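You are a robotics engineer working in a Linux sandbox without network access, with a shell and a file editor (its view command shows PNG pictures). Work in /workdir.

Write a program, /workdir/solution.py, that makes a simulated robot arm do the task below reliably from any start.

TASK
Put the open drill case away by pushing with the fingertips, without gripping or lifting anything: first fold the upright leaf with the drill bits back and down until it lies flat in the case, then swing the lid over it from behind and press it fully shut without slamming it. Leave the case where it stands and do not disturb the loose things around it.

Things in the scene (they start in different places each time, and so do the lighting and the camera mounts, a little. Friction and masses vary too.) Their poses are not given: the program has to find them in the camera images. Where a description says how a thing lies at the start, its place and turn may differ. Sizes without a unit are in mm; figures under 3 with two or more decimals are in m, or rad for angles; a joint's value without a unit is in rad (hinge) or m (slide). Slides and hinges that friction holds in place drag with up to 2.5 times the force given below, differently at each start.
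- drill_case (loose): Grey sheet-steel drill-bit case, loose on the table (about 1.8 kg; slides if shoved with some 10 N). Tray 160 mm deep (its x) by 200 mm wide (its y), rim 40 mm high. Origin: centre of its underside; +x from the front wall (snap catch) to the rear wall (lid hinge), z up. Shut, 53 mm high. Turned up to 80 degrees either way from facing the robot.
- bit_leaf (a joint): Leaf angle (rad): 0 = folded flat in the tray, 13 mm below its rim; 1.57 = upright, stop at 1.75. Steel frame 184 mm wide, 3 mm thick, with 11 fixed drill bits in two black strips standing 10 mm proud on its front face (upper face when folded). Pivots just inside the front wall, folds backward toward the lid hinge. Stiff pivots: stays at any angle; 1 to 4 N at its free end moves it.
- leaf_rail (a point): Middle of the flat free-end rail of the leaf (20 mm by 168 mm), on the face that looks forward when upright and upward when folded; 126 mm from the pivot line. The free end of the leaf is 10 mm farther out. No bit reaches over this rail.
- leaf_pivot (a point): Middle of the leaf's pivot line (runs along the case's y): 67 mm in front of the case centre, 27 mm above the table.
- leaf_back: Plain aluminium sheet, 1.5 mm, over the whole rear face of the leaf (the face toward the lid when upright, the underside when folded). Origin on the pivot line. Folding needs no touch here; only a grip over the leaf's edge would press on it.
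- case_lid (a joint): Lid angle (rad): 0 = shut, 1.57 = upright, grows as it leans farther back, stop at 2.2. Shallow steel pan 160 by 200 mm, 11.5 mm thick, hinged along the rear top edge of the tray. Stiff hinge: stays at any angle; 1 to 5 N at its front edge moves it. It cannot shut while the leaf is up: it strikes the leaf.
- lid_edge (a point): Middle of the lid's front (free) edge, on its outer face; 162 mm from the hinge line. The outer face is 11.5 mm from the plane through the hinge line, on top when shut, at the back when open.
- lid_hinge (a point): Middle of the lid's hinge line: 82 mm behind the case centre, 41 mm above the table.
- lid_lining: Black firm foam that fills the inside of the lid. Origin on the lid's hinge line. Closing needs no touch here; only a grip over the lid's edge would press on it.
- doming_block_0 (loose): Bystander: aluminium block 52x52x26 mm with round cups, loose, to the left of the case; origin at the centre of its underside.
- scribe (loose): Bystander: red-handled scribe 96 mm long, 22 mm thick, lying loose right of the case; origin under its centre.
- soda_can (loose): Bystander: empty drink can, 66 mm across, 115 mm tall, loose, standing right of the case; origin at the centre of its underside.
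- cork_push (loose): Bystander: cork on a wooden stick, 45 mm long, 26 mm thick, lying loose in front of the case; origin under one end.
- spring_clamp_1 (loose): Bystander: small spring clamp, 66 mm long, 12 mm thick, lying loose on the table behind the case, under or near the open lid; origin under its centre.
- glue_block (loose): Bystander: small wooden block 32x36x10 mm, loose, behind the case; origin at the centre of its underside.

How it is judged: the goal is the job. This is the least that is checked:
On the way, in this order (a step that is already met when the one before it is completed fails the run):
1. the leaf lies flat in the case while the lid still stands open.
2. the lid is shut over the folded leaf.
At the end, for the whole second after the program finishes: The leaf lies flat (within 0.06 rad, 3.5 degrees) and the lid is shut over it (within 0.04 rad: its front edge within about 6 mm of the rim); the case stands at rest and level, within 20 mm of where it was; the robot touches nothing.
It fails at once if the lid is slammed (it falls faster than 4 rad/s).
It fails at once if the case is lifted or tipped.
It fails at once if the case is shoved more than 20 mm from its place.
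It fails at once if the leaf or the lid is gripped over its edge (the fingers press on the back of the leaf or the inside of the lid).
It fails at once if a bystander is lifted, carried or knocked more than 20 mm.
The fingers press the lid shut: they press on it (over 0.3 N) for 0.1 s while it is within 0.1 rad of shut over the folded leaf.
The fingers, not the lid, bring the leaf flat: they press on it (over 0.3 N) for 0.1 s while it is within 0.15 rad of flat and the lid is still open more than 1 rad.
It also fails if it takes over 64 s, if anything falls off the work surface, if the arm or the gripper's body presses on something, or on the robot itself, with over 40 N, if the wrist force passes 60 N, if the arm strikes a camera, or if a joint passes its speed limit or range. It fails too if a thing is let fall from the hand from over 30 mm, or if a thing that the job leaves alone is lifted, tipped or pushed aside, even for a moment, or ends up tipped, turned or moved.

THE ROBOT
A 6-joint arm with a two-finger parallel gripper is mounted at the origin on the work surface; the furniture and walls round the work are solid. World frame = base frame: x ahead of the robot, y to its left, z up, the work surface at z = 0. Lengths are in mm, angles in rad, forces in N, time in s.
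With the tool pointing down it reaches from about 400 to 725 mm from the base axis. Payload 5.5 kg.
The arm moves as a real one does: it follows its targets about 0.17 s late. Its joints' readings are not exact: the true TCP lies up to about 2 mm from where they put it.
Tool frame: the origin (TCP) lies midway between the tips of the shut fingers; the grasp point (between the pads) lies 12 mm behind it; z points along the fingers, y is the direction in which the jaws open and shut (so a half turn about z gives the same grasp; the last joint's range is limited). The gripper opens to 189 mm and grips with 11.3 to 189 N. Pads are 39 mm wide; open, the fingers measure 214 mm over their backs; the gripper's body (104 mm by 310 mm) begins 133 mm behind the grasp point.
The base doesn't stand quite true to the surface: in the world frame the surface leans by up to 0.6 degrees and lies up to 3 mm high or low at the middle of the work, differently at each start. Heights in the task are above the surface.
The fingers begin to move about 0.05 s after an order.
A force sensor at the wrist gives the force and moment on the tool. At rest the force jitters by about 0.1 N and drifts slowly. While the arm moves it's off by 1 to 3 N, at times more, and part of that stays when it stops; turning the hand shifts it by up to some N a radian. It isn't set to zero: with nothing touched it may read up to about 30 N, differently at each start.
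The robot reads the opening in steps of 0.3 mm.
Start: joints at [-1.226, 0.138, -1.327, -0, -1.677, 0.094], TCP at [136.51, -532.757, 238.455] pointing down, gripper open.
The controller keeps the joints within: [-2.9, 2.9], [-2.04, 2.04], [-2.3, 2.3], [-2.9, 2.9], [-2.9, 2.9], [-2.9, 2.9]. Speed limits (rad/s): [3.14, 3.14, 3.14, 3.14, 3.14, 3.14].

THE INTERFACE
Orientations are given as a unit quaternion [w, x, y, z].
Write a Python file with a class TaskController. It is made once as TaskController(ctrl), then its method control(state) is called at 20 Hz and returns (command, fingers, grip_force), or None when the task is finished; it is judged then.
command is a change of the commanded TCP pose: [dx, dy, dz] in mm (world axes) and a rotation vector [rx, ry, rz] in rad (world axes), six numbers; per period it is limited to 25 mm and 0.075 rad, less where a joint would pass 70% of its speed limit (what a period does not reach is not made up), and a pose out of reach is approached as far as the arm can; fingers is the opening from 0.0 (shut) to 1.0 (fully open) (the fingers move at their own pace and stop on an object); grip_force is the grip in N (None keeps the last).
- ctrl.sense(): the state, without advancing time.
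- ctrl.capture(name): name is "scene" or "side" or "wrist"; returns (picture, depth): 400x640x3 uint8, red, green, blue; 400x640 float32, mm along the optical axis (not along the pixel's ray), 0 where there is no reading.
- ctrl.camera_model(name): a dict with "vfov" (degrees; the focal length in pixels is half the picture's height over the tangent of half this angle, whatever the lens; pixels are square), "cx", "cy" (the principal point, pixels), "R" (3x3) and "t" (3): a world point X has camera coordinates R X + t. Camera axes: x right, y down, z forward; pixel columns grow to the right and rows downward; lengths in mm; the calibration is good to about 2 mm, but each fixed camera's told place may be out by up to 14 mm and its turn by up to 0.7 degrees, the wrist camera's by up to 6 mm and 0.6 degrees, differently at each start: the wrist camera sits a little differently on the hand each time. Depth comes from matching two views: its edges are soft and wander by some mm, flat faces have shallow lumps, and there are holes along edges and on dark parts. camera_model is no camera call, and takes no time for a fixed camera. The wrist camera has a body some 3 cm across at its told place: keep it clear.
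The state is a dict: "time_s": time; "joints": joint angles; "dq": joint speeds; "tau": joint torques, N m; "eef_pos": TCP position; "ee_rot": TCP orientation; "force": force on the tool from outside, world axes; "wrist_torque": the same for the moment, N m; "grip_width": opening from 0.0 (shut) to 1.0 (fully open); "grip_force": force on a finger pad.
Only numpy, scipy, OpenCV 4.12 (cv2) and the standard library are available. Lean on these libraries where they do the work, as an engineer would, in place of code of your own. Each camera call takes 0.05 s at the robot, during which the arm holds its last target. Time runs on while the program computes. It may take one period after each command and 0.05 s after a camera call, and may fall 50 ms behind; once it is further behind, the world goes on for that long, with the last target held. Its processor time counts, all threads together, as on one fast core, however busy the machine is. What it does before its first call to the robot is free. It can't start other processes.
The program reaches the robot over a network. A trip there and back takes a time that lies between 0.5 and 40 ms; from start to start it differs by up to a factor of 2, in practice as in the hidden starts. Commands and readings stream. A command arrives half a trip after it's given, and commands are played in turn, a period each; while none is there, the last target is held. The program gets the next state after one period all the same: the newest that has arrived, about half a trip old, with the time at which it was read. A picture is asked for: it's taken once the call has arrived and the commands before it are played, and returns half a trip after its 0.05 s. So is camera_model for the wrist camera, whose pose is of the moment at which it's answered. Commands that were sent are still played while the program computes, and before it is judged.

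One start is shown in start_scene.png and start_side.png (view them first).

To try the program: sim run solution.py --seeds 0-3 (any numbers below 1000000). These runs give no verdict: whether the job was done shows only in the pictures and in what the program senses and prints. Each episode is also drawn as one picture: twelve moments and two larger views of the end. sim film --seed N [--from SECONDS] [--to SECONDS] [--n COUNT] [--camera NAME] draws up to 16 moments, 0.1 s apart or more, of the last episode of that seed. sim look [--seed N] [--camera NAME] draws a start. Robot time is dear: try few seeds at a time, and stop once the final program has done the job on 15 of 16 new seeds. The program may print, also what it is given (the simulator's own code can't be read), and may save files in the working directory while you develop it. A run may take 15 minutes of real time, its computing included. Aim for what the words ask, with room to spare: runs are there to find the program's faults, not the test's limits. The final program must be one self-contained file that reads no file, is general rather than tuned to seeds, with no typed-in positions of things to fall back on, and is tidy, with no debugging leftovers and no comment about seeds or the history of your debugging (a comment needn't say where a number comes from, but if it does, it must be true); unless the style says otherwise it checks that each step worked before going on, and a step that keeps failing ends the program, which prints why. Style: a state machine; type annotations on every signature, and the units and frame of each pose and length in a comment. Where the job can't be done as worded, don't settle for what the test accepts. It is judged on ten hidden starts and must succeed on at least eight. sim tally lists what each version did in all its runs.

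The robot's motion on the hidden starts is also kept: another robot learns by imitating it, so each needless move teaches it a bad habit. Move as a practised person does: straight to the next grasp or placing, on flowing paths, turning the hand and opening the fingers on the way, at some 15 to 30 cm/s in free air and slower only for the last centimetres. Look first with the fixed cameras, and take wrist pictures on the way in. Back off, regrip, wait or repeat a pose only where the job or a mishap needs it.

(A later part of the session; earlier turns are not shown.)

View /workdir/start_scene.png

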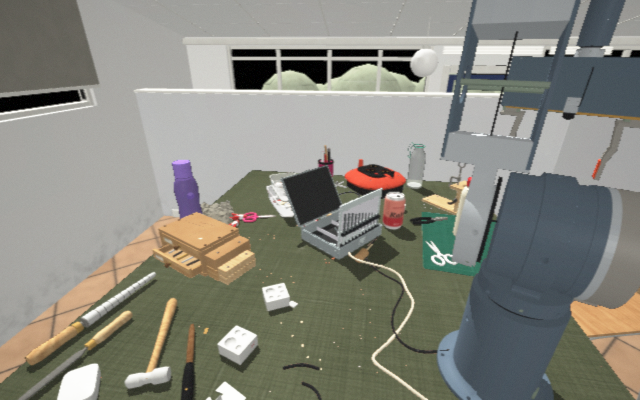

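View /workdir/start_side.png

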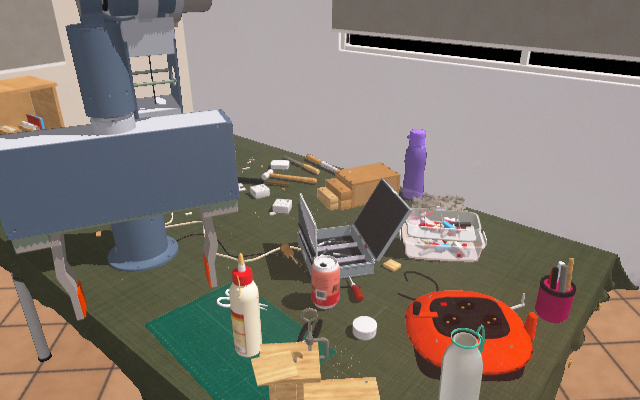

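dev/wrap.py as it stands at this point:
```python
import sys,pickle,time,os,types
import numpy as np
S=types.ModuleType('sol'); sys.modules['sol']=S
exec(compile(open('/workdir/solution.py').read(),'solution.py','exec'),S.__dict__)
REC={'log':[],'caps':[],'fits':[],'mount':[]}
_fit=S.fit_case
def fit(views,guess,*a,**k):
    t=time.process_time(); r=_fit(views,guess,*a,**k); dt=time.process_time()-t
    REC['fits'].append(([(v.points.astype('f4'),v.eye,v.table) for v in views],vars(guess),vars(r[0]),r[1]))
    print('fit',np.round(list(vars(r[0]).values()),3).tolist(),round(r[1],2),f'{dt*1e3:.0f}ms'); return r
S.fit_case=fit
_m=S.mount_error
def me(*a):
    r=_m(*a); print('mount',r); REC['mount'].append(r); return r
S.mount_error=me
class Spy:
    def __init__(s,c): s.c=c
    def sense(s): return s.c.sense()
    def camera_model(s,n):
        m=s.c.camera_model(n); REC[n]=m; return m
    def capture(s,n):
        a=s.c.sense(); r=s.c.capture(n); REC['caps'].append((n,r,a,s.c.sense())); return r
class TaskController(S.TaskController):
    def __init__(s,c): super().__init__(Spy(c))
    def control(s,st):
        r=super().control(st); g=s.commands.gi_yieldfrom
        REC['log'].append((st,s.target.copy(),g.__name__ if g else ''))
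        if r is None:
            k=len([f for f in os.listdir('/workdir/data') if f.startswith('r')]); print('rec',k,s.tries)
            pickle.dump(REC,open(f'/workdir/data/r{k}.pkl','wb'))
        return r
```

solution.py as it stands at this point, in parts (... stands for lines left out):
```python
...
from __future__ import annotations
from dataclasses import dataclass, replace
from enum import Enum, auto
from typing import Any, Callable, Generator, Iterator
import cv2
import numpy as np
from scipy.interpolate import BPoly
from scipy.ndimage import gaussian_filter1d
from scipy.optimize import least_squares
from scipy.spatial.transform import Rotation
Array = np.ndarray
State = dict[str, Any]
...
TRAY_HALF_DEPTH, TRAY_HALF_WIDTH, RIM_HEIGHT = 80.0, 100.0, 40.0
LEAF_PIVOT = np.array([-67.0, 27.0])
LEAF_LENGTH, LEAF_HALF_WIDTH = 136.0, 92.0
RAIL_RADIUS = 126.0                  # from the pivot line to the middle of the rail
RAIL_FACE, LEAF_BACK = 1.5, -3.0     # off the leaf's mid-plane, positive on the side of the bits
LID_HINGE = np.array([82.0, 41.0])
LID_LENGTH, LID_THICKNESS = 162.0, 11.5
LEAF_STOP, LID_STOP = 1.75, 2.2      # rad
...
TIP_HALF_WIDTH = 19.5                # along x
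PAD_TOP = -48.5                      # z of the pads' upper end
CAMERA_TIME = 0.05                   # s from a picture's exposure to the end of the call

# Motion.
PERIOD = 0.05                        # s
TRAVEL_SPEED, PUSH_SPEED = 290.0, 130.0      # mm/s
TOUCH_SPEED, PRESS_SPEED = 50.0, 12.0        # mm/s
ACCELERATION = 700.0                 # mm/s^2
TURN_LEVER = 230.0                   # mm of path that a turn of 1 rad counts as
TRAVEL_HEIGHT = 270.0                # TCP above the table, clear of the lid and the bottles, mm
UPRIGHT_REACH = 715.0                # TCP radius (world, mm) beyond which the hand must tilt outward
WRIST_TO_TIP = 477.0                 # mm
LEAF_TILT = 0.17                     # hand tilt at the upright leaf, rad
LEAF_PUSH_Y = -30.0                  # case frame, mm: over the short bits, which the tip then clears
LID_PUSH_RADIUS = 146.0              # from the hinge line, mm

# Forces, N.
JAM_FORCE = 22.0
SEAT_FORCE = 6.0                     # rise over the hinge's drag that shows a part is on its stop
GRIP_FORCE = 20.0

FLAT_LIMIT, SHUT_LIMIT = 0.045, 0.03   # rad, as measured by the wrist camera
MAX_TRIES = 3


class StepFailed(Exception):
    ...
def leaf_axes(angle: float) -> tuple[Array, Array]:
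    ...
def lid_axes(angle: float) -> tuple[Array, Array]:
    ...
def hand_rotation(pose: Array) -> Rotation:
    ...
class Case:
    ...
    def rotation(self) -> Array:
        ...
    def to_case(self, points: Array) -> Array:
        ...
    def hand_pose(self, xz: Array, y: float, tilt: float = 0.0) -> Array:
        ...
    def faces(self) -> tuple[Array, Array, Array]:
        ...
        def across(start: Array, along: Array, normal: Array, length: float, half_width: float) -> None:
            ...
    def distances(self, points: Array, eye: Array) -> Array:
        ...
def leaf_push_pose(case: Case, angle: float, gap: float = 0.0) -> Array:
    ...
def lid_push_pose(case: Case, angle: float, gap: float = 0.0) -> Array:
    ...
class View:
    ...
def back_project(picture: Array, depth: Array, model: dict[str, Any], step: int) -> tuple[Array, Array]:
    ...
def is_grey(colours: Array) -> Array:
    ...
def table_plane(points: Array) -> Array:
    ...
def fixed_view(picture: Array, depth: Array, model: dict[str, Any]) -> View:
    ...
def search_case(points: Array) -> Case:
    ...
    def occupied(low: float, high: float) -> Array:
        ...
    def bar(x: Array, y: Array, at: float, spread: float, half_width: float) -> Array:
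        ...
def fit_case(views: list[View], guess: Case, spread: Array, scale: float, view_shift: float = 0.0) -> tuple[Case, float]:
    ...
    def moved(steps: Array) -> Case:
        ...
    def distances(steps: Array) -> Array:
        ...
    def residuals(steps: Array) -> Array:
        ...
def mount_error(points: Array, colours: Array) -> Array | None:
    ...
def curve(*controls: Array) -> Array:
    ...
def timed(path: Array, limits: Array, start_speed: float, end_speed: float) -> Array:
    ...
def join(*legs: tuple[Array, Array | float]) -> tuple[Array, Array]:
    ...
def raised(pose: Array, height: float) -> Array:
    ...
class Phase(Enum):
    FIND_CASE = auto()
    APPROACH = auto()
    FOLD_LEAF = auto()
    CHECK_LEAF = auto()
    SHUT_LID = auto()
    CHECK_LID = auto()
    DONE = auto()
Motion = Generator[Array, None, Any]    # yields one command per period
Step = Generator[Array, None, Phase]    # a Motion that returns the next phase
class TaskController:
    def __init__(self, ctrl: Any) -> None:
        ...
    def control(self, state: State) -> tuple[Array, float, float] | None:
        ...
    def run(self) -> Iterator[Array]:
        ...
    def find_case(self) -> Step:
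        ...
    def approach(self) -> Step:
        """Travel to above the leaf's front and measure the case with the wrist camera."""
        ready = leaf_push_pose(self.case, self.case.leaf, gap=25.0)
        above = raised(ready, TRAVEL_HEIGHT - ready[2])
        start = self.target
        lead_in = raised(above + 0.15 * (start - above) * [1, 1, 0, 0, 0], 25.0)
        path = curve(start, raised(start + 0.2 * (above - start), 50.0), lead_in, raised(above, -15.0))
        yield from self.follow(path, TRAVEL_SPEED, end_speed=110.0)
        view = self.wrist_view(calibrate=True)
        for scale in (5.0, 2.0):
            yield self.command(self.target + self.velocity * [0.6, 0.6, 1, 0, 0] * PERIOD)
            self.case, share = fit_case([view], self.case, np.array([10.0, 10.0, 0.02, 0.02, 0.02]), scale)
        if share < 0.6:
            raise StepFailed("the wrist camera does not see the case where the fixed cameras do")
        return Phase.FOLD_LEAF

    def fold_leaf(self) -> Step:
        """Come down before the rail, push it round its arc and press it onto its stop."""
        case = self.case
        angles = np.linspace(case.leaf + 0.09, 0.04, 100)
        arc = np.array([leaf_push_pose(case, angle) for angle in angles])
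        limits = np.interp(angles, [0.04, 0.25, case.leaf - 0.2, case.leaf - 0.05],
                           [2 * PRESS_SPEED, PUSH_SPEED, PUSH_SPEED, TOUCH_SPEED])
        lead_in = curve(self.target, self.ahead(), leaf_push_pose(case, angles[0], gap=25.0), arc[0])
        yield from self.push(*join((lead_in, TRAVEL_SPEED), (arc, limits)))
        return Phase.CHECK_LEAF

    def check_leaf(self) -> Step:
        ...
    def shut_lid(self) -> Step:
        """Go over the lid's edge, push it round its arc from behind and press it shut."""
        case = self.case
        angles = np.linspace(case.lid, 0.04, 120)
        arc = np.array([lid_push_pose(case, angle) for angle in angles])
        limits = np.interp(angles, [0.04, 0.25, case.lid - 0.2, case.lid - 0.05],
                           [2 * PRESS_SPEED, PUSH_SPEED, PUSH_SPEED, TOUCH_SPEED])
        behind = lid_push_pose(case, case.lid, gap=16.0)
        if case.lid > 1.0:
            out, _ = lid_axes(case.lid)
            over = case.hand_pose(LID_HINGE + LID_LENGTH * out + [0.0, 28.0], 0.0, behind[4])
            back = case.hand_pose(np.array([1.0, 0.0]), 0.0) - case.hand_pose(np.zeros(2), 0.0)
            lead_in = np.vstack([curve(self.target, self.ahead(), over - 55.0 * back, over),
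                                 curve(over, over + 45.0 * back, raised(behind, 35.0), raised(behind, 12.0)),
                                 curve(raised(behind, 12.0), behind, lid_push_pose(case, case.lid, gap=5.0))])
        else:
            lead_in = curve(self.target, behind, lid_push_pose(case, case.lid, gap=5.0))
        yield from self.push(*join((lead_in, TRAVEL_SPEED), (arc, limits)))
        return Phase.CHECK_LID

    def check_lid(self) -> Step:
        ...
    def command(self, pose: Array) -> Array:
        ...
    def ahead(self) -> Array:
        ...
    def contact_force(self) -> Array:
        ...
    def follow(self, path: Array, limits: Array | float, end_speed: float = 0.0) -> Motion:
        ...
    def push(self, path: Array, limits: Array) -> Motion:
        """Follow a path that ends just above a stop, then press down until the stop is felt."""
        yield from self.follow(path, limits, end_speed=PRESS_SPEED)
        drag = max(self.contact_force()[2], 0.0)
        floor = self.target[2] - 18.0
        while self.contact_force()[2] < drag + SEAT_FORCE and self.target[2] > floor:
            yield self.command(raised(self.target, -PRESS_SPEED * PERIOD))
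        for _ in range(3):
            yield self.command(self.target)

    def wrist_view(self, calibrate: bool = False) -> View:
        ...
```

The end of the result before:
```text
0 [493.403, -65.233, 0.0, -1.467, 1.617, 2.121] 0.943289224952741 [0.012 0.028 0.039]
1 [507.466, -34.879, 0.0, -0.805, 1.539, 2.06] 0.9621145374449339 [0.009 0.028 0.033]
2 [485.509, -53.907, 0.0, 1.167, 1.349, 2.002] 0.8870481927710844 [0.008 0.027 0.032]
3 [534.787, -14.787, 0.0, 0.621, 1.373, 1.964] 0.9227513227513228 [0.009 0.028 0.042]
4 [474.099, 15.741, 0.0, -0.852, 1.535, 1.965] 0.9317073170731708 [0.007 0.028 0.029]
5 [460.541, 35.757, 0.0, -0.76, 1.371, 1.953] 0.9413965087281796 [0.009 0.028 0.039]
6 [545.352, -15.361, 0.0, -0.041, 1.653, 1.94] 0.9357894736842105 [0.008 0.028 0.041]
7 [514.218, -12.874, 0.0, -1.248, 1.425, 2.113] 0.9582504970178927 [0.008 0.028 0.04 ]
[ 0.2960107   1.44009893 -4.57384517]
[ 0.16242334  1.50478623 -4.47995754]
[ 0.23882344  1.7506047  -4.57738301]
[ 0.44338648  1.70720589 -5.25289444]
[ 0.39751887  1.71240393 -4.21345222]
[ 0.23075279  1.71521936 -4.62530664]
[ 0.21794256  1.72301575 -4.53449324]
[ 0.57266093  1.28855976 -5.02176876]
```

```bash
cd /workdir; sim run dev/wrap.py --seeds 1
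cat > dev/tr.py <<'E'
import sys; sys.path.insert(0,'.')
from solution import *
import pickle
R=pickle.load(open(f'data/r{sys.argv[1]}.pkl','rb')); c=Case(**R['fits'][3][2]); f0=R['log'][0][0]['force']
a,b,st=(float(sys.argv[2]),float(sys.argv[3]),int(sys.argv[4]))
for s,t,n in R['log'][::st]:
    if a<=s['time_s']<=b: print(f"{s['time_s']:.2f} {n[:9]:9s}",c.to_case(t[:3]).round(1),c.to_case(s['eef_pos']).round(1),((s['force']-f0)@c.rotation()).round(1))
E
python3 dev/tr.py 0 2 30 2
```

```text
seed 1: ran (8.09 s, 0.07 s of it while the program computed)
  peaks (forces smoothed over 0.04 s; joint_speed as a share of its limit): {'wrist_N': 39.81, 'joint_speed': 0.21}
  printed:
    fit [488.804, -53.479, 0.0, 1.166, 1.357, 1.994] 0.89 16ms
    fit [488.869, -53.418, 0.0, 1.162, 1.361, 1.994] 0.88 8ms
    mount [-2.3670523  -4.49257924  1.09854545]
    fit [479.232, -51.773, 0.633, 1.168, 1.352, 1.996] 0.98 5ms
    fit [479.069, -51.816, 0.633, 1.167, 1.348, 1.998] 0.98 6ms
    Stopped in CHECK_LEAF: the hand is blocked (36 N)
    rec 0 {<Phase.FOLD_LEAF: 3>: 1, <Phase.SHUT_LID: 5>: 0}
seed 1 drawn, picture: /workdir/pics/film_12_1.png
1 run
2.01 approach  [-292.9   31.   282.3] [-336.    43.6  283.5] [ 2.4  0.6 -0. ]
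2.11 approach  [-275.1   25.   282.2] [-318.5   37.6  283.8] [2.9 1.6 0.1]
2.21 approach  [-257.2   19.   281.8] [-300.8   31.8  283.8] [ 4.   0.5 -0.2]
2.31 approach  [-239.1   12.9  281.1] [-282.7   26.6  283.5] [3.2 0.3 1.1]
2.41 approach  [-220.8    6.8  280.2] [-264.4   22.2  281.8] [2.4 1.  1.4]
2.51 approach  [-202.2    0.6  278.8] [-246.2   17.   280. ] [3.6 2.3 0.7]
2.61 approach  [-183.3   -5.8  277.1] [-228.    10.9  279. ] [3.  2.1 1.6]
2.71 approach  [-163.9  -12.3  274.8] [-209.6    4.6  277.7] [1.8 1.3 1. ]
2.81 approach  [-144.   -19.   271.8] [-190.8   -1.7  276.1] [2.4 2.3 1.5]
2.91 approach  [-123.1  -26.   267.7] [-171.7   -8.3  274. ] [2.2 2.4 0.5]
3.01 approach  [-104.   -32.4  262.5] [-152.   -14.7  271.1] [2.3 3.2 0.5]
3.11 approach  [-89.1 -37.4 257. ] [-131.8  -20.   267.2] [2.5 1.3 0.5]
3.21 approach  [-80.5 -40.3 251.8] [-113.   -25.7  262.4] [ 3.7  1.1 -0.9]
3.38 fold_leaf [-77.5 -41.2 245.2] [-90.6 -34.4 255.4] [3.6 2.4 0.1]
3.48 fold_leaf [-77.4 -40.5 231.8] [-83.9 -38.2 252.9] [ 3.6  2.8 -0.1]
3.58 fold_leaf [-79.5 -38.4 211.6] [-79.8 -43.  249.8] [3.5 1.6 4.5]
3.67 fold_leaf [-81.9 -35.1 186.4] [-78.6 -42.9 235.9] [2.4 2.5 0.7]
3.77 fold_leaf [-81.7 -32.4 166.4] [-78.4 -40.8 216.3] [4.  2.3 1.6]
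3.88 fold_leaf [-77.9 -30.6 153.8] [-79.4 -38.1 194. ] [ 2.5  3.1 -1.1]
3.98 fold_leaf [-71.4 -30.  149.1] [-79.4 -35.3 174.1] [ 2.6  3.8 -2.4]
4.08 fold_leaf [-66.5 -30.  148.2] [-77.9 -33.2 160.1] [ 1.9  3.  -1.8]
4.17 fold_leaf [-61.7 -30.  147.4] [-73.3 -31.7 152.8] [ 2.6  2.9 -0.7]
4.28 fold_leaf [-57.  -30.  146.4] [-67.8 -30.9 149.9] [ 2.6  2.5 -0. ]
4.38 fold_leaf [-52.2 -30.  145.3] [-61.3 -30.5 148.6] [2.5 2.5 0.9]
4.47 fold_leaf [-45.8 -30.  143.4] [-56.6 -30.4 147.6] [-1.   2.6  5.2]
4.58 fold_leaf [-36.3 -30.  140. ] [-52.2 -30.4 146.6] [-0.7  2.1  6.1]
4.67 fold_leaf [-25.  -30.  134.7] [-46.2 -30.5 145.2] [-2.6  2.   1.7]
4.78 fold_leaf [-14.3 -30.  128.2] [-37.8 -30.6 142.7] [-3.1  2.3  0.2]
4.88 fold_leaf [ -4.2 -30.  120.9] [-27.4 -30.7 138.2] [-1.5  1.9  1.6]
4.97 fold_leaf [  5.3 -30.  112.8] [-16.6 -30.8 132.3] [-1.2  2.1  2.8]
5.08 fold_leaf [ 13.9 -30.  103.8] [ -6.3 -30.9 125.5] [-0.6  2.2  2.2]
5.17 fold_leaf [ 21.5 -30.   93.9] [  3.3 -30.9 117.6] [-1.5  1.3  2. ]
5.28 fold_leaf [ 28.1 -30.   83.3] [ 12.  -31.  108.8] [-1.5  0.7  1.7]
5.38 fold_leaf [ 33.6 -30.   72.1] [ 19.9 -31.   98.7] [0.6 0.7 2.5]
5.47 fold_leaf [ 37.9 -30.   60.3] [ 26.9 -30.9  87.6] [ 2.6 -0.3  4. ]
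5.58 fold_leaf [ 40.6 -30.   50.1] [ 32.6 -30.8  76. ] [ 4.  -1.3  4.3]
5.67 fold_leaf [ 42. -30.  43.] [ 36.9 -30.5  64.3] [ 4.3 -1.1  3.3]
5.78 fold_leaf [ 42.7 -30.   38. ] [ 39.7 -30.2  53.8] [ 3.5 -0.6  2.6]
5.88 fold_leaf [ 43.1 -30.   34.7] [ 41.2 -30.1  45.9] [ 2.  -0.6  2.5]
5.97 fold_leaf [ 43.2 -30.   33.1] [ 42.  -30.   40.3] [0.9 0.1 2.6]
6.08 fold_leaf [ 43.2 -30.   31.9] [ 42.3 -29.9  36.5] [ 0.4 -0.1  3. ]
6.17 fold_leaf [ 43.2 -30.   30.7] [ 42.5 -29.9  34.2] [-0.   0.8  3. ]
6.28 fold_leaf [ 43.2 -30.   29.5] [ 42.6 -29.9  32.7] [-0.2  1.4  3.4]
6.38 fold_leaf [ 43.2 -30.   28.3] [ 42.7 -29.9  31.5] [-0.4  2.1  3.3]
6.47 fold_leaf [ 43.2 -30.   27.1] [ 42.7 -29.9  30.2] [-0.3  2.   3.2]
6.58 fold_leaf [ 43.2 -30.   25.9] [ 42.7 -29.9  29. ] [-0.4  2.8  3.7]
6.67 fold_leaf [ 43.2 -30.   25.9] [ 42.8 -29.9  28.4] [-2.3  6.9 23.1]
6.78           [ 43.2 -30.   25.9] [ 42.8 -30.   28.2] [-3.4 10.2 34. ]
```

View /workdir/pics/film_12_1.png

```bash
cd /workdir; sim film --seed 1 --from 3.2 --to 6.8 --n 9 --camera wrist
```

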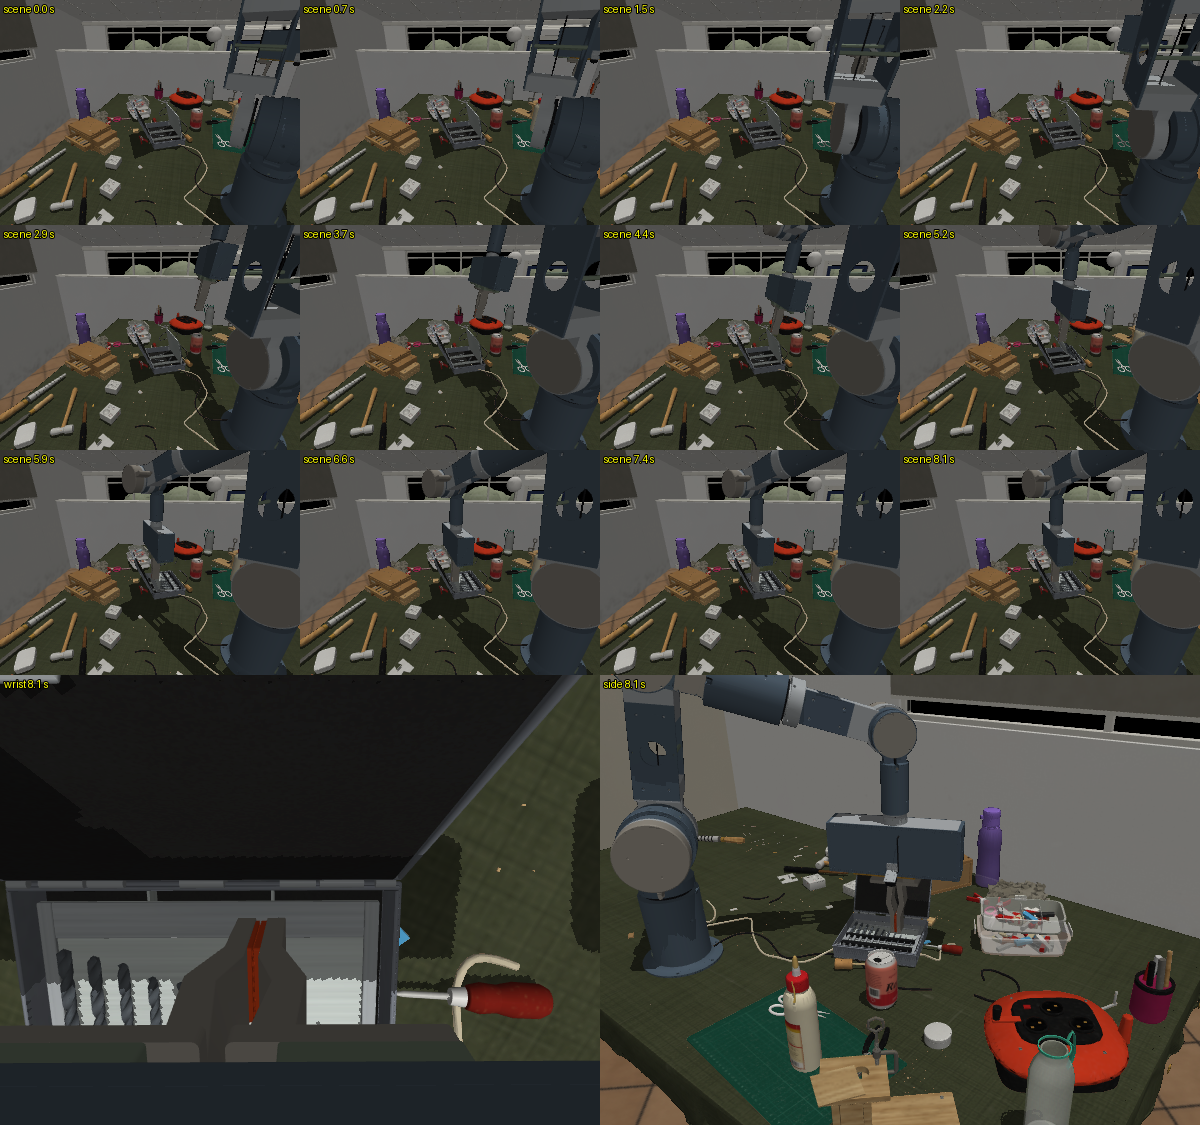

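```text
picture: /workdir/pics/part_0_1.png
```

```bash
cd /workdir; python3 - <<'E'
s=open('solution.py').read()
s=s.replace("TOUCH_SPEED, PRESS_SPEED = 50.0, 12.0 ","TOUCH_SPEED, PRESS_SPEED = 50.0, 6.0  ")
s=s.replace("SEAT_FORCE = 6.0 ","SEAT_FORCE = 4.0 ")
s=s.replace("case.leaf + 0.09, 0.04, 100","case.leaf + 0.09, LAST_ANGLE, 100").replace("case.lid, 0.04, 120","case.lid, LAST_ANGLE, 120")
s=s.replace("[0.04, 0.25,","[LAST_ANGLE, 0.22,").replace("[2 * PRESS_SPEED, PUSH","[PRESS_SPEED, PUSH")
s=s.replace("LID_PUSH_RADIUS = 146.0 ","LAST_ANGLE = 0.015                   # rad short of its stop at which a part's arc ends and the press begins\nLID_PUSH_RADIUS = 146.0 ")
s=s.replace('''        drag = max(self.contact_force()[2], 0.0)
        floor = self.target[2] - 18.0
''','''        drag = np.clip(self.contact_force()[2], 2.0, MAX_DRAG)
        floor = self.target[2] - 12.0
''')
s=s.replace('''        for _ in range(3):
            yield self.command(self.target)
''','''        # The target runs ahead of the arm: take the lead back, or the force would go on rising.
        yield self.command(raised(self.target, max(self.state["eef_pos"][2] - self.target[2] - 0.6, 0.0)))
        for _ in range(2):
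            yield self.command(self.target)
''')
s=s.replace("JAM_FORCE = 22.0\n","JAM_FORCE = 28.0\nMAX_DRAG = 12.5                      # the most a hinge needs\n")
s=s.replace('''        above = raised(ready, TRAVEL_HEIGHT - ready[2])
        start = self.target
        lead_in = raised(above + 0.15 * (start - above) * [1, 1, 0, 0, 0], 25.0)
        path = curve(start, raised(start + 0.2 * (above - start), 50.0), lead_in, raised(above, -15.0))
''','''        start = self.target
        toward_start = (start - ready) * [1, 1, 0, 0, 0] / np.linalg.norm((start - ready)[:2])
        above = raised(ready, VIEW_HEIGHT - ready[2]) + 14.0 * toward_start
        path = curve(start, raised(start + 0.3 * (above - start), 45.0), raised(above + 55.0 * toward_start, 70.0), above)
''')
s=s.replace("self.velocity * [0.6, 0.6, 1, 0, 0] * PERIOD","self.velocity * [0.8, 0.8, 1, 0, 0] * PERIOD")
s=s.replace("TRAVEL_HEIGHT = 270.0                # TCP above the table, clear of the lid and the bottles, mm","VIEW_HEIGHT = 235.0                  # TCP above the table for the first wrist picture, mm")
s=s.replace("TURN_LEVER = 230.0","TURN_LEVER = 200.0")
s=s.replace("end_speed=110.0","end_speed=130.0")
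open('solution.py','w').write(s)
w=open('dev/wrap.py').read()
w=w.replace("k=len([f for f in os.listdir('/workdir/data') if f.startswith('r')])","k=int(time.time()*100)%10**7")
open('dev/wrap.py','w').write(w)
E
sim run dev/wrap.py --seeds 6 | tee out.txt;  python3 dev/tr.py $(awk '/rec/{print $2}' out.txt) 2 30 2
```

```text
seed 6: ran (15.27 s, 0.08 s of it while the program computed)
  peaks (forces smoothed over 0.04 s; joint_speed as a share of its limit): {'wrist_N': 17.42, 'joint_speed': 0.29}
  printed:
    fit [544.43, -14.314, 0.0, -0.046, 1.651, 1.942] 0.92 24ms
    fit [544.999, -14.874, 0.0, -0.047, 1.649, 1.944] 0.92 19ms
    mount [ 0.27275378  1.24658293 -4.58163246]
    fit [534.539, -23.269, 6.175, -0.038, 1.659, 1.943] 0.98 6ms
    fit [534.513, -23.649, 6.175, -0.035, 1.661, 1.943] 0.98 6ms
    fit [535.796, -23.962, 5.778, -0.036, -0.009, 1.959] 0.98 6ms
    fit [536.226, -23.898, 5.704, -0.036, -0.009, 0.003] 1.0 4ms
    The case is shut over the folded leaf.
    rec 1427814 {<Phase.FOLD_LEAF: 3>: 1, <Phase.SHUT_LID: 5>: 1}
seed 6 drawn, picture: /workdir/pics/film_13_6.png
1 run
2.02 approach  [-182.5 -151.   270.8] [-210.8 -205.2  274.8] [-2.5  0.8 -0.8]
2.12 approach  [-170.3 -128.   268.2] [-198.7 -182.2  274. ] [-2.  -0.4 -0.6]
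2.22 approach  [-158.1 -105.1  264.4] [-186.4 -159.1  272.5] [-0.8 -0.3 -1.1]
2.32 approach  [-145.9  -82.1  258.7] [-174.  -135.9  270.1] [-1.5 -0.4  0.1]
2.42 approach  [-134.   -59.7  250.3] [-161.6 -112.4  266.4] [-1.3  0.  -0.2]
2.52 approach  [-124.7  -42.3  239.7] [-149.2  -88.9  261.7] [-0.5 -1.3  0.6]
2.62 approach  [-119.2  -31.8  228.8] [-137.5  -66.1  254.8] [-1.5  0.5  1.7]
2.78 approach  [-115.8  -25.5  218.3] [-123.8  -39.3  239. ] [-0.8  1.3 -1.8]
2.88 fold_leaf [-115.2  -21.8  203.9] [-120.   -32.5  231.6] [-2.4 -0.7  0.2]
2.98 fold_leaf [-118.3  -22.2  182.9] [-116.9  -27.2  221.6] [-1.9 -0.6  1.2]
3.08 fold_leaf [-121.1  -25.3  163.8] [-116.1  -23.6  206.4] [-0.6  1.   1. ]
3.18 fold_leaf [-119.7  -28.2  152. ] [-118.2  -22.9  187. ] [-1.4  1.   0.6]
3.28 fold_leaf [-114.1  -29.7  147.6] [-120.2  -24.2  169.1] [-3.1 -0.4 -1.6]
3.38 fold_leaf [-108.   -30.   147.8] [-119.2  -27.1  157.3] [-3.5 -0.9 -1.7]
3.48 fold_leaf [-103.1  -30.   148.5] [-114.5  -29.6  151.9] [-1.4 -0.9  0.8]
3.58 fold_leaf [-98.1 -30.  149.1] [-112.4  -31.2  146.2] [-3.  -2.2 -2.5]
3.68 fold_leaf [-93.1 -30.  149.5] [-107.9  -30.9  145.3] [-2.9 -0.4 -1. ]
3.78 fold_leaf [-86.9 -30.  149.7] [-101.5  -30.8  147.1] [-2.5 -0.4 -0. ]
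3.88 fold_leaf [-77.6 -30.  149.4] [-95.5 -30.6 148.4] [-6.  -0.5 -0. ]
3.98 fold_leaf [-65.  -30.  147.9] [-89.4 -30.6 148.9] [-7.  -1.6 -1.4]
4.08 fold_leaf [-52.5 -30.  145.4] [-80.  -30.6 149. ] [-7.5 -3.3 -0.7]
4.18 fold_leaf [-40.3 -30.  141.6] [-68.5 -30.7 148.1] [-6.1 -2.6  1.4]
4.28 fold_leaf [-28.6 -30.  136.5] [-56.  -30.8 146.2] [-5.2 -2.4  2.9]
4.38 fold_leaf [-17.5 -30.  130.3] [-43.7 -30.8 143. ] [-4.5 -2.7  4.4]
4.48 fold_leaf [ -7.  -30.  123.1] [-31.7 -30.8 138.4] [-3.9 -2.9  4.2]
4.58 fold_leaf [  2.8 -30.  115.1] [-20.3 -30.7 132.6] [-3.6 -2.9  5. ]
4.68 fold_leaf [ 11.8 -30.  106.1] [ -9.5 -30.8 125.7] [-3.6 -2.8  4.9]
4.78 fold_leaf [ 19.9 -30.   96.2] [  0.6 -30.8 118. ] [-2.3 -3.   4.6]
4.88 fold_leaf [ 26.8 -30.   85.5] [  9.8 -30.9 109.2] [-1.9 -2.6  3.6]
4.98 fold_leaf [ 32.6 -30.   74.2] [ 18.1 -30.9  99.5] [-2.1 -3.5  3.2]
5.08 fold_leaf [ 37.3 -30.   62.4] [ 25.4 -30.9  89. ] [-1.7 -3.7  3.3]
5.18 fold_leaf [ 40.5 -30.   50.7] [ 31.5 -31.   77.9] [-2.6 -4.1  2.7]
5.28 fold_leaf [ 42.  -30.   42.7] [ 36.4 -30.9  66.2] [-1.7 -3.1  2.5]
5.38 fold_leaf [ 42.7 -30.   37.7] [ 39.8 -30.9  54.9] [-0.8 -3.5  1.7]
5.48 fold_leaf [ 43.1 -30.   34.5] [ 41.7 -30.5  46.4] [-3.8 -2.9  1.3]
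5.58 fold_leaf [ 43.2 -30.   32.5] [ 44.  -30.1  41.8] [-4.5 -1.2  1.9]
5.68 fold_leaf [ 43.3 -30.   31.3] [ 46.4 -30.   39.2] [-4.8 -0.6  2.3]
5.78 fold_leaf [ 43.4 -30.   30.4] [ 47.2 -30.   37. ] [-2.5 -0.8  2.5]
5.88 fold_leaf [ 43.4 -30.   29.8] [ 46.9 -30.   34.6] [ 0.5 -0.5  2.4]
5.98 fold_leaf [ 43.4 -30.   29.2] [ 45.6 -30.1  32.7] [ 0.1 -0.2  2.4]
6.08 fold_leaf [ 43.4 -30.   28.6] [ 44.7 -30.1  31.3] [ 0.  -0.6  3. ]
6.18 fold_leaf [ 43.4 -30.   28. ] [ 44.2 -30.1  30.3] [ 0.1 -0.5  2.7]
6.28 fold_leaf [ 43.4 -30.   27.4] [ 43.9 -30.1  29.5] [ 0.4 -0.5  3. ]
6.38 fold_leaf [ 43.4 -30.   26.8] [ 43.7 -30.1  28.8] [ 0.2 -0.3  2.7]
6.48 fold_leaf [ 43.4 -30.   26.2] [ 43.6 -30.1  28.1] [ 0.2 -0.4  2.5]
6.58 fold_leaf [ 43.4 -30.   25.6] [ 43.5 -30.1  27.4] [ 0.2 -0.6  2.5]
6.68 fold_leaf [ 43.4 -30.   25. ] [ 43.4 -30.1  26.8] [ 0.4 -0.5  2.5]
6.78 fold_leaf [ 43.4 -30.   24.4] [ 43.5 -30.1  26.2] [ 0.3 -0.3  2.7]
6.88 fold_leaf [ 43.4 -30.   23.8] [ 43.4 -30.1  25.6] [ 0.3 -0.4  2.6]
6.98 fold_leaf [ 43.4 -30.   24.7] [ 43.5 -30.1  25.3] [-1.8  0.1 10.9]
7.08 fold_leaf [ 43.4 -30.   24.7] [ 43.5 -30.1  25.2] [-3.7  0.3 16.2]
7.18 check_lea [ 43.4 -30.   28.3] [ 43.5 -30.1  25.1] [-3.6  0.4 16.2]
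7.28 check_lea [ 43.6 -29.7  39.1] [ 43.5 -30.1  25.2] [-3.6  0.2 16.3]
7.38 check_lea [ 44.2 -28.6  57. ] [ 43.1 -30.1  25.3] [ 8.3 -0.4  6.1]
7.48 check_lea [ 45.7 -25.9  81.9] [ 37.6 -30.3  30.7] [-3.9 -1.5 -4.5]
7.58 check_lea [ 48.3 -21.5 110.5] [ 39.6 -30.1  48.3] [-2.5 -2.4 -1.2]
7.68 check_lea [ 50.9 -17.  134.3] [ 41.9 -28.1  71.4] [-1.8 -0.9 -1.5]
7.78 check_lea [ 53.1 -13.  152.7] [ 44.7 -24.5  97.5] [-2.8 -0.5  0.8]
7.95 shut_lid  [ 58.8  -8.9 173. ] [ 48.9 -18.5 131.1] [-2.  -1.1 -0.7]
8.05 shut_lid  [ 70.8  -5.3 191.1] [ 51.2 -15.2 147. ] [-2.7 -1.1 -2. ]
8.15 shut_lid  [ 88.8  -2.7 205.3] [ 57.3 -11.3 166.6] [-3.6 -0.5  1.3]
8.25 shut_lid  [112.6  -1.  214.8] [ 68.3  -7.3 184.8] [-2.9 -0.1 -0.5]
8.35 shut_lid  [140.9  -0.3 218.5] [ 84.7  -3.7 199.8] [-4.1 -1.   1.9]
8.45 shut_lid  [164.7  -0.3 217.5] [106.8  -1.1 210.6] [-4.3  0.2  1.4]
8.55 shut_lid  [180.8  -0.4 213.1] [132.4   0.7 216.1] [-2.3 -0.5  2.2]
8.65 shut_lid  [188.9  -0.4 205.1] [155.7   2.3 216.4] [-0.3 -0.6  1.9]
8.75 shut_lid  [191.8  -0.4 190.9] [172.9   3.4 212.6] [-0.5 -0.5  1.5]
8.85 shut_lid  [190.4  -0.4 178.7] [181.5   3.5 205. ] [-2.2 -0.7  1.9]
8.95 shut_lid  [184.   -0.4 173.1] [189.3   2.5 196.8] [ 0.1 -0.1  2.2]
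9.05 shut_lid  [175.8  -0.4 172.5] [190.9   1.4 184.9] [ 0.  -1.3 -1.9]
9.15 shut_lid  [171.1  -0.4 174.1] [185.4   1.1 175.9] [-2.  -0.3 -1.8]
9.25 shut_lid  [166.3  -0.3 176.2] [179.1   0.6 173.6] [-2.4 -1.1 -0.9]
9.35 shut_lid  [159.8  -0.3 178.7] [174.1   0.2 174.5] [3.6 3.4 0.1]
9.45 shut_lid  [150.7  -0.3 181.7] [169.1  -0.2 176.6] [3.4 5.2 1.7]
9.55 shut_lid  [138.4  -0.3 184.9] [162.7  -0.6 179.1] [3.5 5.  2.1]
9.65 shut_lid  [125.5  -0.3 187.2] [153.9  -1.2 182. ] [3.6 3.5 1.7]
9.75 shut_lid  [112.5  -0.3 188.4] [142.8  -1.3 185. ] [2.3 3.6 1.6]
9.85 shut_lid  [ 99.5  -0.3 188.6] [130.4  -1.3 187.5] [1.5 3.7 1.3]
9.95 shut_lid  [ 86.4  -0.3 187.7] [117.6  -1.2 188.9] [1.2 3.  0.5]
10.05 shut_lid  [ 73.5  -0.3 185.6] [104.6  -1.5 189.5] [1.4 2.5 1. ]
10.15 shut_lid  [ 61.   -0.3 182.3] [ 91.6  -1.6 188.9] [1.9 2.8 1.4]
10.25 shut_lid  [ 48.7  -0.3 178. ] [ 78.7  -1.5 187.3] [1.2 3.1 1.4]
10.35 shut_lid  [ 36.9  -0.3 172.5] [ 66.1  -1.6 184.3] [0.3 3.4 1.5]
10.45 shut_lid  [ 25.7  -0.3 166.1] [ 53.7  -1.8 180.3] [0.4 3.3 2.5]
10.55 shut_lid  [ 15.   -0.3 158.7] [ 41.8  -2.  175.2] [0.3 3.  3. ]
10.65 shut_lid  [  5.   -0.3 150.3] [ 30.4  -2.2 169.1] [-0.5  1.4  3.3]
10.75 shut_lid  [ -4.2  -0.3 141.2] [ 19.5  -2.4 162. ] [-1.1  1.2  3. ]
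10.85 shut_lid  [-12.6  -0.3 131.2] [  9.4  -2.7 153.9] [-1.1  1.7  3.8]
10.95 shut_lid  [-20.   -0.3 120.6] [-1.000e-01 -3.000e+00  1.451e+02] [-2.4  1.5  3.9]
11.05 shut_lid  [-26.6  -0.3 109.4] [ -8.7  -3.3 135.3] [-2.9  1.9  3.9]
11.15 shut_lid  [-32.1  -0.3  97.6] [-16.6  -3.4 124.8] [-1.9  1.4  4.1]
11.25 shut_lid  [-36.6  -0.2  85.4] [-23.8  -3.3 113.3] [-3.9 -0.1  3.8]
11.35 shut_lid  [-39.6  -0.2  74.6] [-29.9  -3.2 101.3] [-3.8 -0.9  3.6]
11.45 shut_lid  [-41.2  -0.2  67.2] [-34.6  -2.3  89.2] [-2.7 -2.7  2.4]
11.55 shut_lid  [-42.   -0.2  62.4] [-38.1  -1.5  78.4] [-2.  -2.8  1.9]
11.65 shut_lid  [-42.4  -0.2  59.1] [-40.2  -1.1  70.3] [-1.5 -3.2  1.3]
11.75 shut_lid  [-42.7  -0.2  57. ] [-41.4  -0.8  64.9] [-1.6 -2.8  1.9]
11.85 shut_lid  [-42.9  -0.2  55.6] [-42.   -0.6  61.4] [-2.  -2.8  2.2]
11.95 shut_lid  [-43.   -0.2  54.7] [-42.3  -0.5  59.2] [-3. -3.  2.]
12.05 shut_lid  [-43.   -0.2  54. ] [-42.4  -0.4  57.8] [-3.7 -2.3  2.3]
12.15 shut_lid  [-43.   -0.2  53.4] [-42.4  -0.3  56.8] [-3.7 -2.1  2.7]
12.25 shut_lid  [-43.   -0.2  52.8] [-42.6  -0.3  55.6] [-3.7 -2.2  2.3]
12.35 shut_lid  [-43.   -0.2  52.2] [-42.7  -0.3  54.6] [-3.4 -2.1  2.5]
12.45 shut_lid  [-43.   -0.2  51.6] [-42.9  -0.3  53.7] [-3.7 -1.5  2.5]
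12.55 shut_lid  [-43.   -0.2  51. ] [-42.9  -0.3  52.9] [-3.5 -1.3  2.7]
12.65 shut_lid  [-43.   -0.2  50.4] [-43.   -0.4  52.2] [-3.8 -1.3  2.7]
12.75 shut_lid  [-43.   -0.2  49.8] [-43.   -0.4  51.6] [-4.2 -1.   2.4]
12.85 shut_lid  [-43.   -0.2  49.2] [-43.1  -0.4  50.9] [-4.7 -0.9  2.3]
12.95 shut_lid  [-43.   -0.2  48.6] [-43.2  -0.4  50.3] [-4.7 -0.7  2.5]
13.05 shut_lid  [-43.   -0.2  49.3] [-43.1  -0.4  49.9] [-6.2 -0.2 10.7]
13.15 shut_lid  [-43.   -0.2  49.3] [-43.1  -0.4  49.8] [-8.1  0.  16.3]
13.25 check_lid [-43.   -0.2  53. ] [-43.1  -0.4  49.8] [-8.3 -0.  16.2]
13.35 check_lid [-43.   -0.2  64. ] [-43.1  -0.3  49.8] [-8.2  0.1 16.3]
13.45 check_lid [-43.   -0.2  82.4] [-43.5  -0.4  49.9] [ 3.7 -0.2  0.8]
13.55 check_lid [-43.   -0.2 106.2] [-47.5  -0.8  56.6] [-4.  -0.1 -4.1]
13.65 check_lid [-43.   -0.2 124.5] [-46.4  -0.7  74.3] [-1.8 -0.6 -1.7]
13.75 check_lid [-43.   -0.2 135.5] [-45.5  -0.6  95.1] [-1.3 -0.6  1. ]
13.85 check_lid [-43.   -0.2 139.3] [-45.1  -0.6 113.5] [-1.5 -0.9  2. ]
```

View /workdir/pics/film_13_6.png

```bash
cd /workdir; sim run dev/wrap.py --seeds 10-14 | tee out.txt
cat > dev/sum.py <<'E'
import sys; sys.path.insert(0,'.')
from solution import *
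import pickle
np.set_printoptions(suppress=True,linewidth=200)
for k in sys.argv[1:]:
    R=pickle.load(open(f'data/r{k}.pkl','rb')); c=Case(**R['fits'][3][2]); L=R['log']
    T=np.array([s['time_s'] for s,_,_ in L]);P=c.to_case(np.array([s['eef_pos'] for s,_,_ in L]));F=np.array([s['force'] for s,_,_ in L])@c.rotation();N=np.array([n for *_,n in L])
    Q=np.array([s['joints'] for s,_,_ in L])
    X=Rotation.from_quat([s['ee_rot'] for s,_,_ in L],scalar_first=True).apply([1,0,0])@c.rotation()
    a=np.nonzero(N=='fold_leaf')[0]; b=np.nonzero(N=='shut_lid')[0]
    f0=np.median(F[a[0]-6:a[0]+10],0); F=F-f0
    zl=P[a[-1]-1,2]; zd=P[b[-1]-1,2]
    E=(P+19.5*X)[a][:,[0,2]]-LEAF_PIVOT; r=np.hypot(*E.T); ph=np.arctan2(E[:,1],E[:,0]); m=(ph<c.leaf+.02)&(r<145)&(ph>.5)&(np.arange(len(a))>8)
    lm=b[(P[b,2]>110)&(np.arange(len(b))>22)]
    e=Case(**R['fits'][-1][2])
    print(k,f'yaw {c.yaw:.2f} leaf {c.leaf:.2f} lid {c.lid:.2f} | mount',R['mount'][0].round(1),f'| touch dz {zl-28.5:.1f} {zd-52.5:.1f} | r {r[m].min():.0f}-{r[m].max():.0f} | Fleaf',F[a][m].min(0).round(1),F[a][m].max(0).round(1),'Flid',F[lm].min(0).round(1),F[lm].max(0).round(1),'| shift',c.to_case(np.array([e.x,e.y,e.z])).round(1),f'{e.yaw-c.yaw:.3f} q3 {Q[:,2].min():.2f} {Q[:,2].max():.2f} T {T[-1]:.1f}')
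E
python3 dev/sum.py 1427814 $(awk '/rec/{print $2}' out.txt)
```

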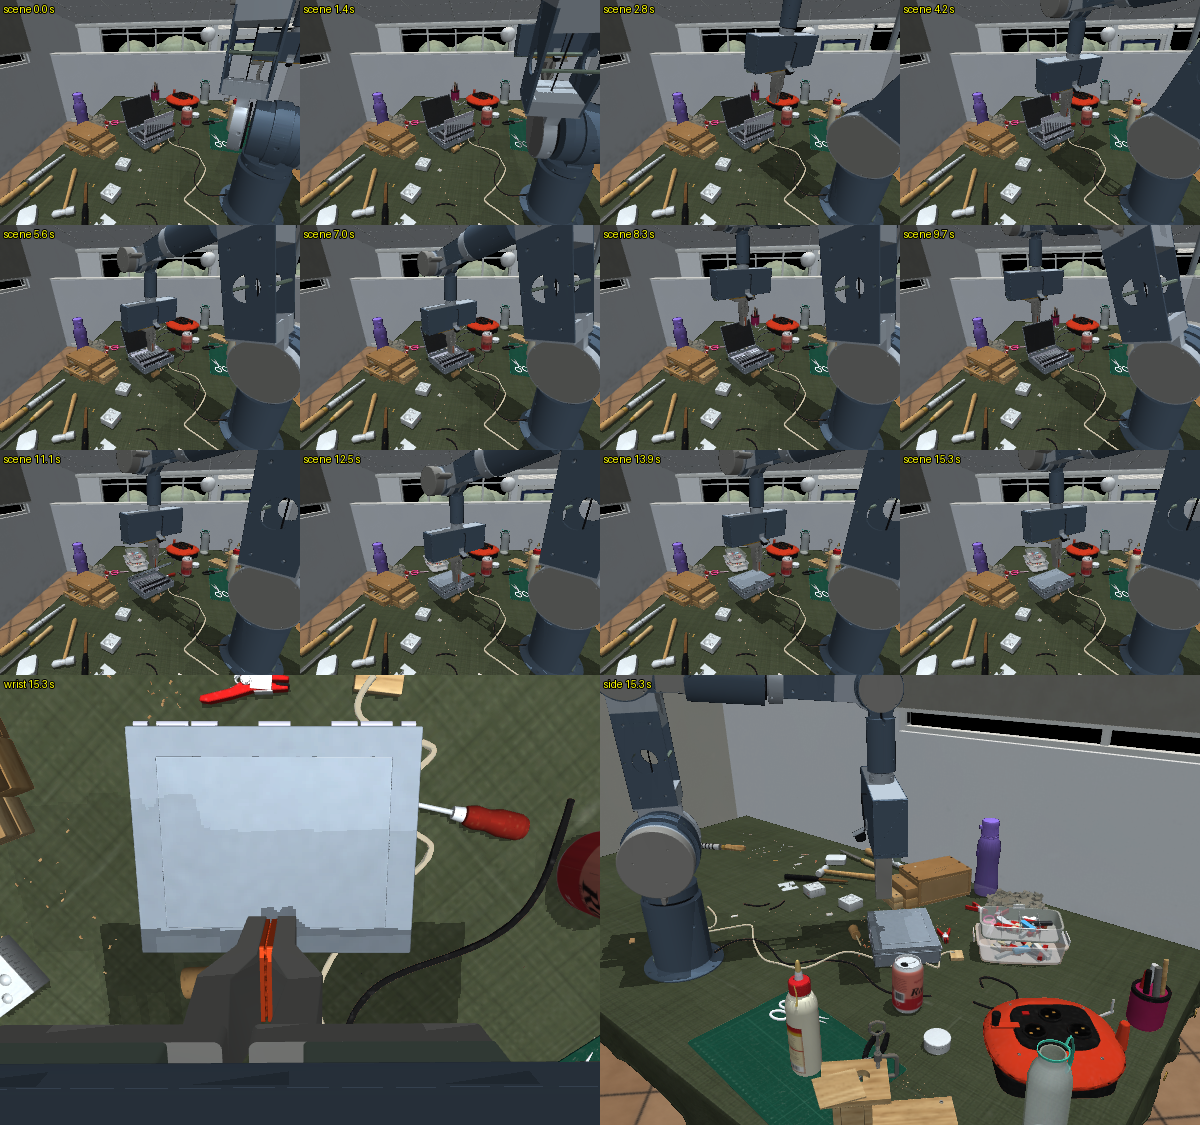

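```text
seed 10: ran (14.82 s, 0.08 s of it while the program computed)
  peaks (forces smoothed over 0.04 s; joint_speed as a share of its limit): {'wrist_N': 17.42, 'joint_speed': 0.29}
  printed:
    fit [532.157, 35.883, 0.0, -0.545, 1.49, 1.895] 0.95 20ms
    fit [531.396, 35.162, 0.0, -0.543, 1.486, 1.897] 0.95 28ms
    mount [-3.03902731 -4.52329534  4.41830711]
    fit [534.342, 23.857, 5.015, -0.534, 1.5, 1.895] 0.96 7ms
    fit [534.492, 23.602, 5.015, -0.534, 1.506, 1.886] 0.97 5ms
    fit [533.473, 22.752, 3.759, -0.535, -0.007, 1.881] 0.97 8ms
    fit [533.928, 22.245, 4.014, -0.535, -0.007, 0.007] 1.0 4ms
    The case is shut over the folded leaf.
    rec 1432784 {<Phase.FOLD_LEAF: 3>: 1, <Phase.SHUT_LID: 5>: 1}
seed 11: ran (14.75 s, 0.07 s of it while the program computed)
  peaks (forces smoothed over 0.04 s; joint_speed as a share of its limit): {'wrist_N': 17.31, 'joint_speed': 0.28}
  printed:
    fit [532.355, -47.28, 0.0, -1.372, 1.389, 2.119] 0.95 16ms
    fit [532.459, -46.815, 0.0, -1.373, 1.385, 2.12] 0.96 24ms
    mount [-4.60905984  2.17178272  3.85503159]
    fit [532.628, -47.57, -2.088, -1.381, 1.389, 2.116] 0.99 4ms
    fit [532.468, -47.786, -2.088, -1.383, 1.392, 2.113] 0.99 3ms
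    fit [532.752, -48.82, 0.175, -1.383, -0.007, 2.112] 0.99 5ms
    fit [533.013, -49.856, -0.339, -1.383, -0.007, 0.009] 1.0 8ms
    The case is shut over the folded leaf.
    rec 1433037 {<Phase.FOLD_LEAF: 3>: 1, <Phase.SHUT_LID: 5>: 1}
seed 12: ran (14.79 s, 0.08 s of it while the program computed)
  peaks (forces smoothed over 0.04 s; joint_speed as a share of its limit): {'wrist_N': 17.15, 'joint_speed': 0.28}
  printed:
    fit [527.311, 38.133, 0.0, 0.826, 1.603, 2.008] 0.9 20ms
    fit [527.676, 38.455, 0.0, 0.825, 1.604, 2.008] 0.91 24ms
    mount [ 1.87094445 -1.10065902 -2.85755717]
    fit [535.356, 37.034, 1.84, 0.84, 1.61, 2.008] 0.97 8ms
    fit [535.633, 37.206, 1.84, 0.841, 1.612, 2.008] 0.98 5ms
    fit [537.463, 38.446, 2.696, 0.838, -0.008, 2.002] 0.98 7ms
    fit [537.785, 39.161, 2.23, 0.838, -0.008, 0.008] 0.99 8ms
    The case is shut over the folded leaf.
    rec 1432856 {<Phase.FOLD_LEAF: 3>: 1, <Phase.SHUT_LID: 5>: 1}
seed 13: ran (15.08 s, 0.07 s of it while the program computed)
  peaks (forces smoothed over 0.04 s; joint_speed as a share of its limit): {'wrist_N': 21.7, 'joint_speed': 0.34}
  printed:
    fit [464.969, 13.987, 0.0, -1.542, 1.603, 1.931] 0.93 23ms
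    fit [466.453, 13.542, 0.0, -1.542, 1.599, 1.932] 0.93 15ms
    mount [ 0.07752005  3.44560659 -0.76599065]
    fit [473.721, 12.801, 3.584, -1.537, 1.6, 1.93] 0.99 7ms
    fit [473.578, 12.819, 3.584, -1.535, 1.6, 1.93] 0.99 6ms
    fit [472.89, 13.67, 2.166, -1.535, -0.009, 1.931] 0.98 6ms
    fit [472.837, 12.576, 2.951, -1.535, -0.009, 0.007] 0.99 8ms
    The case is shut over the folded leaf.
    rec 1432942 {<Phase.FOLD_LEAF: 3>: 1, <Phase.SHUT_LID: 5>: 1}
seed 14: ran (14.23 s, 0.08 s of it while the program computed)
  peaks (forces smoothed over 0.04 s; joint_speed as a share of its limit): {'wrist_N': 21.8, 'joint_speed': 0.28}
  printed:
    fit [519.559, -64.312, 0.0, -0.923, 1.369, 1.879] 0.97 24ms
    fit [519.981, -63.664, 0.0, -0.921, 1.365, 1.88] 0.97 24ms
    mount [-2.49724769  0.85018999  0.61582886]
    fit [526.652, -66.046, 2.012, -0.933, 1.375, 1.876] 0.98 7ms
    fit [526.809, -66.339, 2.012, -0.936, 1.38, 1.871] 0.98 6ms
    fit [524.769, -66.558, 1.527, -0.937, -0.008, 1.873] 0.97 7ms
    fit [525.034, -67.244, 1.781, -0.937, -0.008, 0.009] 0.99 8ms
    The case is shut over the folded leaf.
    rec 1434364 {<Phase.FOLD_LEAF: 3>: 1, <Phase.SHUT_LID: 5>: 1}
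seed 10 drawn, picture: /workdir/pics/film_18_10.png
seed 11 drawn, picture: /workdir/pics/film_18_11.png
seed 12 drawn, picture: /workdir/pics/film_18_12.png
seed 13 drawn, picture: /workdir/pics/film_18_13.png
seed 14 drawn, picture: /workdir/pics/film_18_14.png
5 run
1427814 yaw -0.04 leaf 1.66 lid 1.94 | mount [ 0.3  1.2 -4.6] | touch dz -3.3 -2.7 | r 125-128 | Fleaf [-5.7 -3.8 -2.3] [ 0.  -0.6  4.3] Flid [-2.1 -1.4 -3.5] [5.4 5.1 3.6] | shift [ 1.7 -0.2 -0.5] -0.000 q3 -2.03 -0.91 T 13.9
1432784 yaw -0.53 leaf 1.51 lid 1.89 | mount [-3.  -4.5  4.4] | touch dz -2.8 -2.2 | r 124-126 | Fleaf [-4.8 -4.9 -2.6] [-2.1 -1.6  1.9] Flid [-0.9 -2.9 -3.6] [5.9 1.3 4.1] | shift [ 0.2 -1.5 -1. ] -0.000 q3 -1.96 -0.94 T 13.4
1433037 yaw -1.38 leaf 1.39 lid 2.11 | mount [-4.6  2.2  3.9] | touch dz 0.3 0.2 | r 127-129 | Fleaf [-4.  -1.8 -2.7] [-0.9 -0.   3.5] Flid [-0.9 -6.5 -3.6] [8.4 3.2 4.2] | shift [2.1 0.1 1.7] 0.000 q3 -1.78 -1.19 T 13.4
1432856 yaw 0.84 leaf 1.61 lid 2.01 | mount [ 1.9 -1.1 -2.9] | touch dz 0.3 -0.1 | r 124-127 | Fleaf [-5.7 -2.1 -2.8] [-3.5  2.7  1.3] Flid [-1.7 -0.5 -3.5] [6.6 5.  3.9] | shift [ 2.9 -0.3  0.4] -0.003 q3 -1.78 -0.90 T 13.4
1432942 yaw -1.54 leaf 1.60 lid 1.93 | mount [ 0.1  3.4 -0.8] | touch dz -2.3 -2.2 | r 126-132 | Fleaf [-5.4 -2.7 -2.4] [-2.6  0.1  1.7] Flid [-1.4 -6.  -2.9] [9.2 5.7 6.3] | shift [ 0.2 -0.7 -0.6] 0.001 q3 -1.97 -1.33 T 13.7
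1434364 yaw -0.94 leaf 1.38 lid 1.87 | mount [-2.5  0.9  0.6] | touch dz -0.9 -1.4 | r 123-126 | Fleaf [-5.8 -4.3 -3.6] [-0.7 -0.5  1.5] Flid [-0.8 -4.8 -3.1] [8.  1.9 5.9] | shift [-0.3 -2.  -0.2] -0.001 q3 -1.90 -1.02 T 12.8
```

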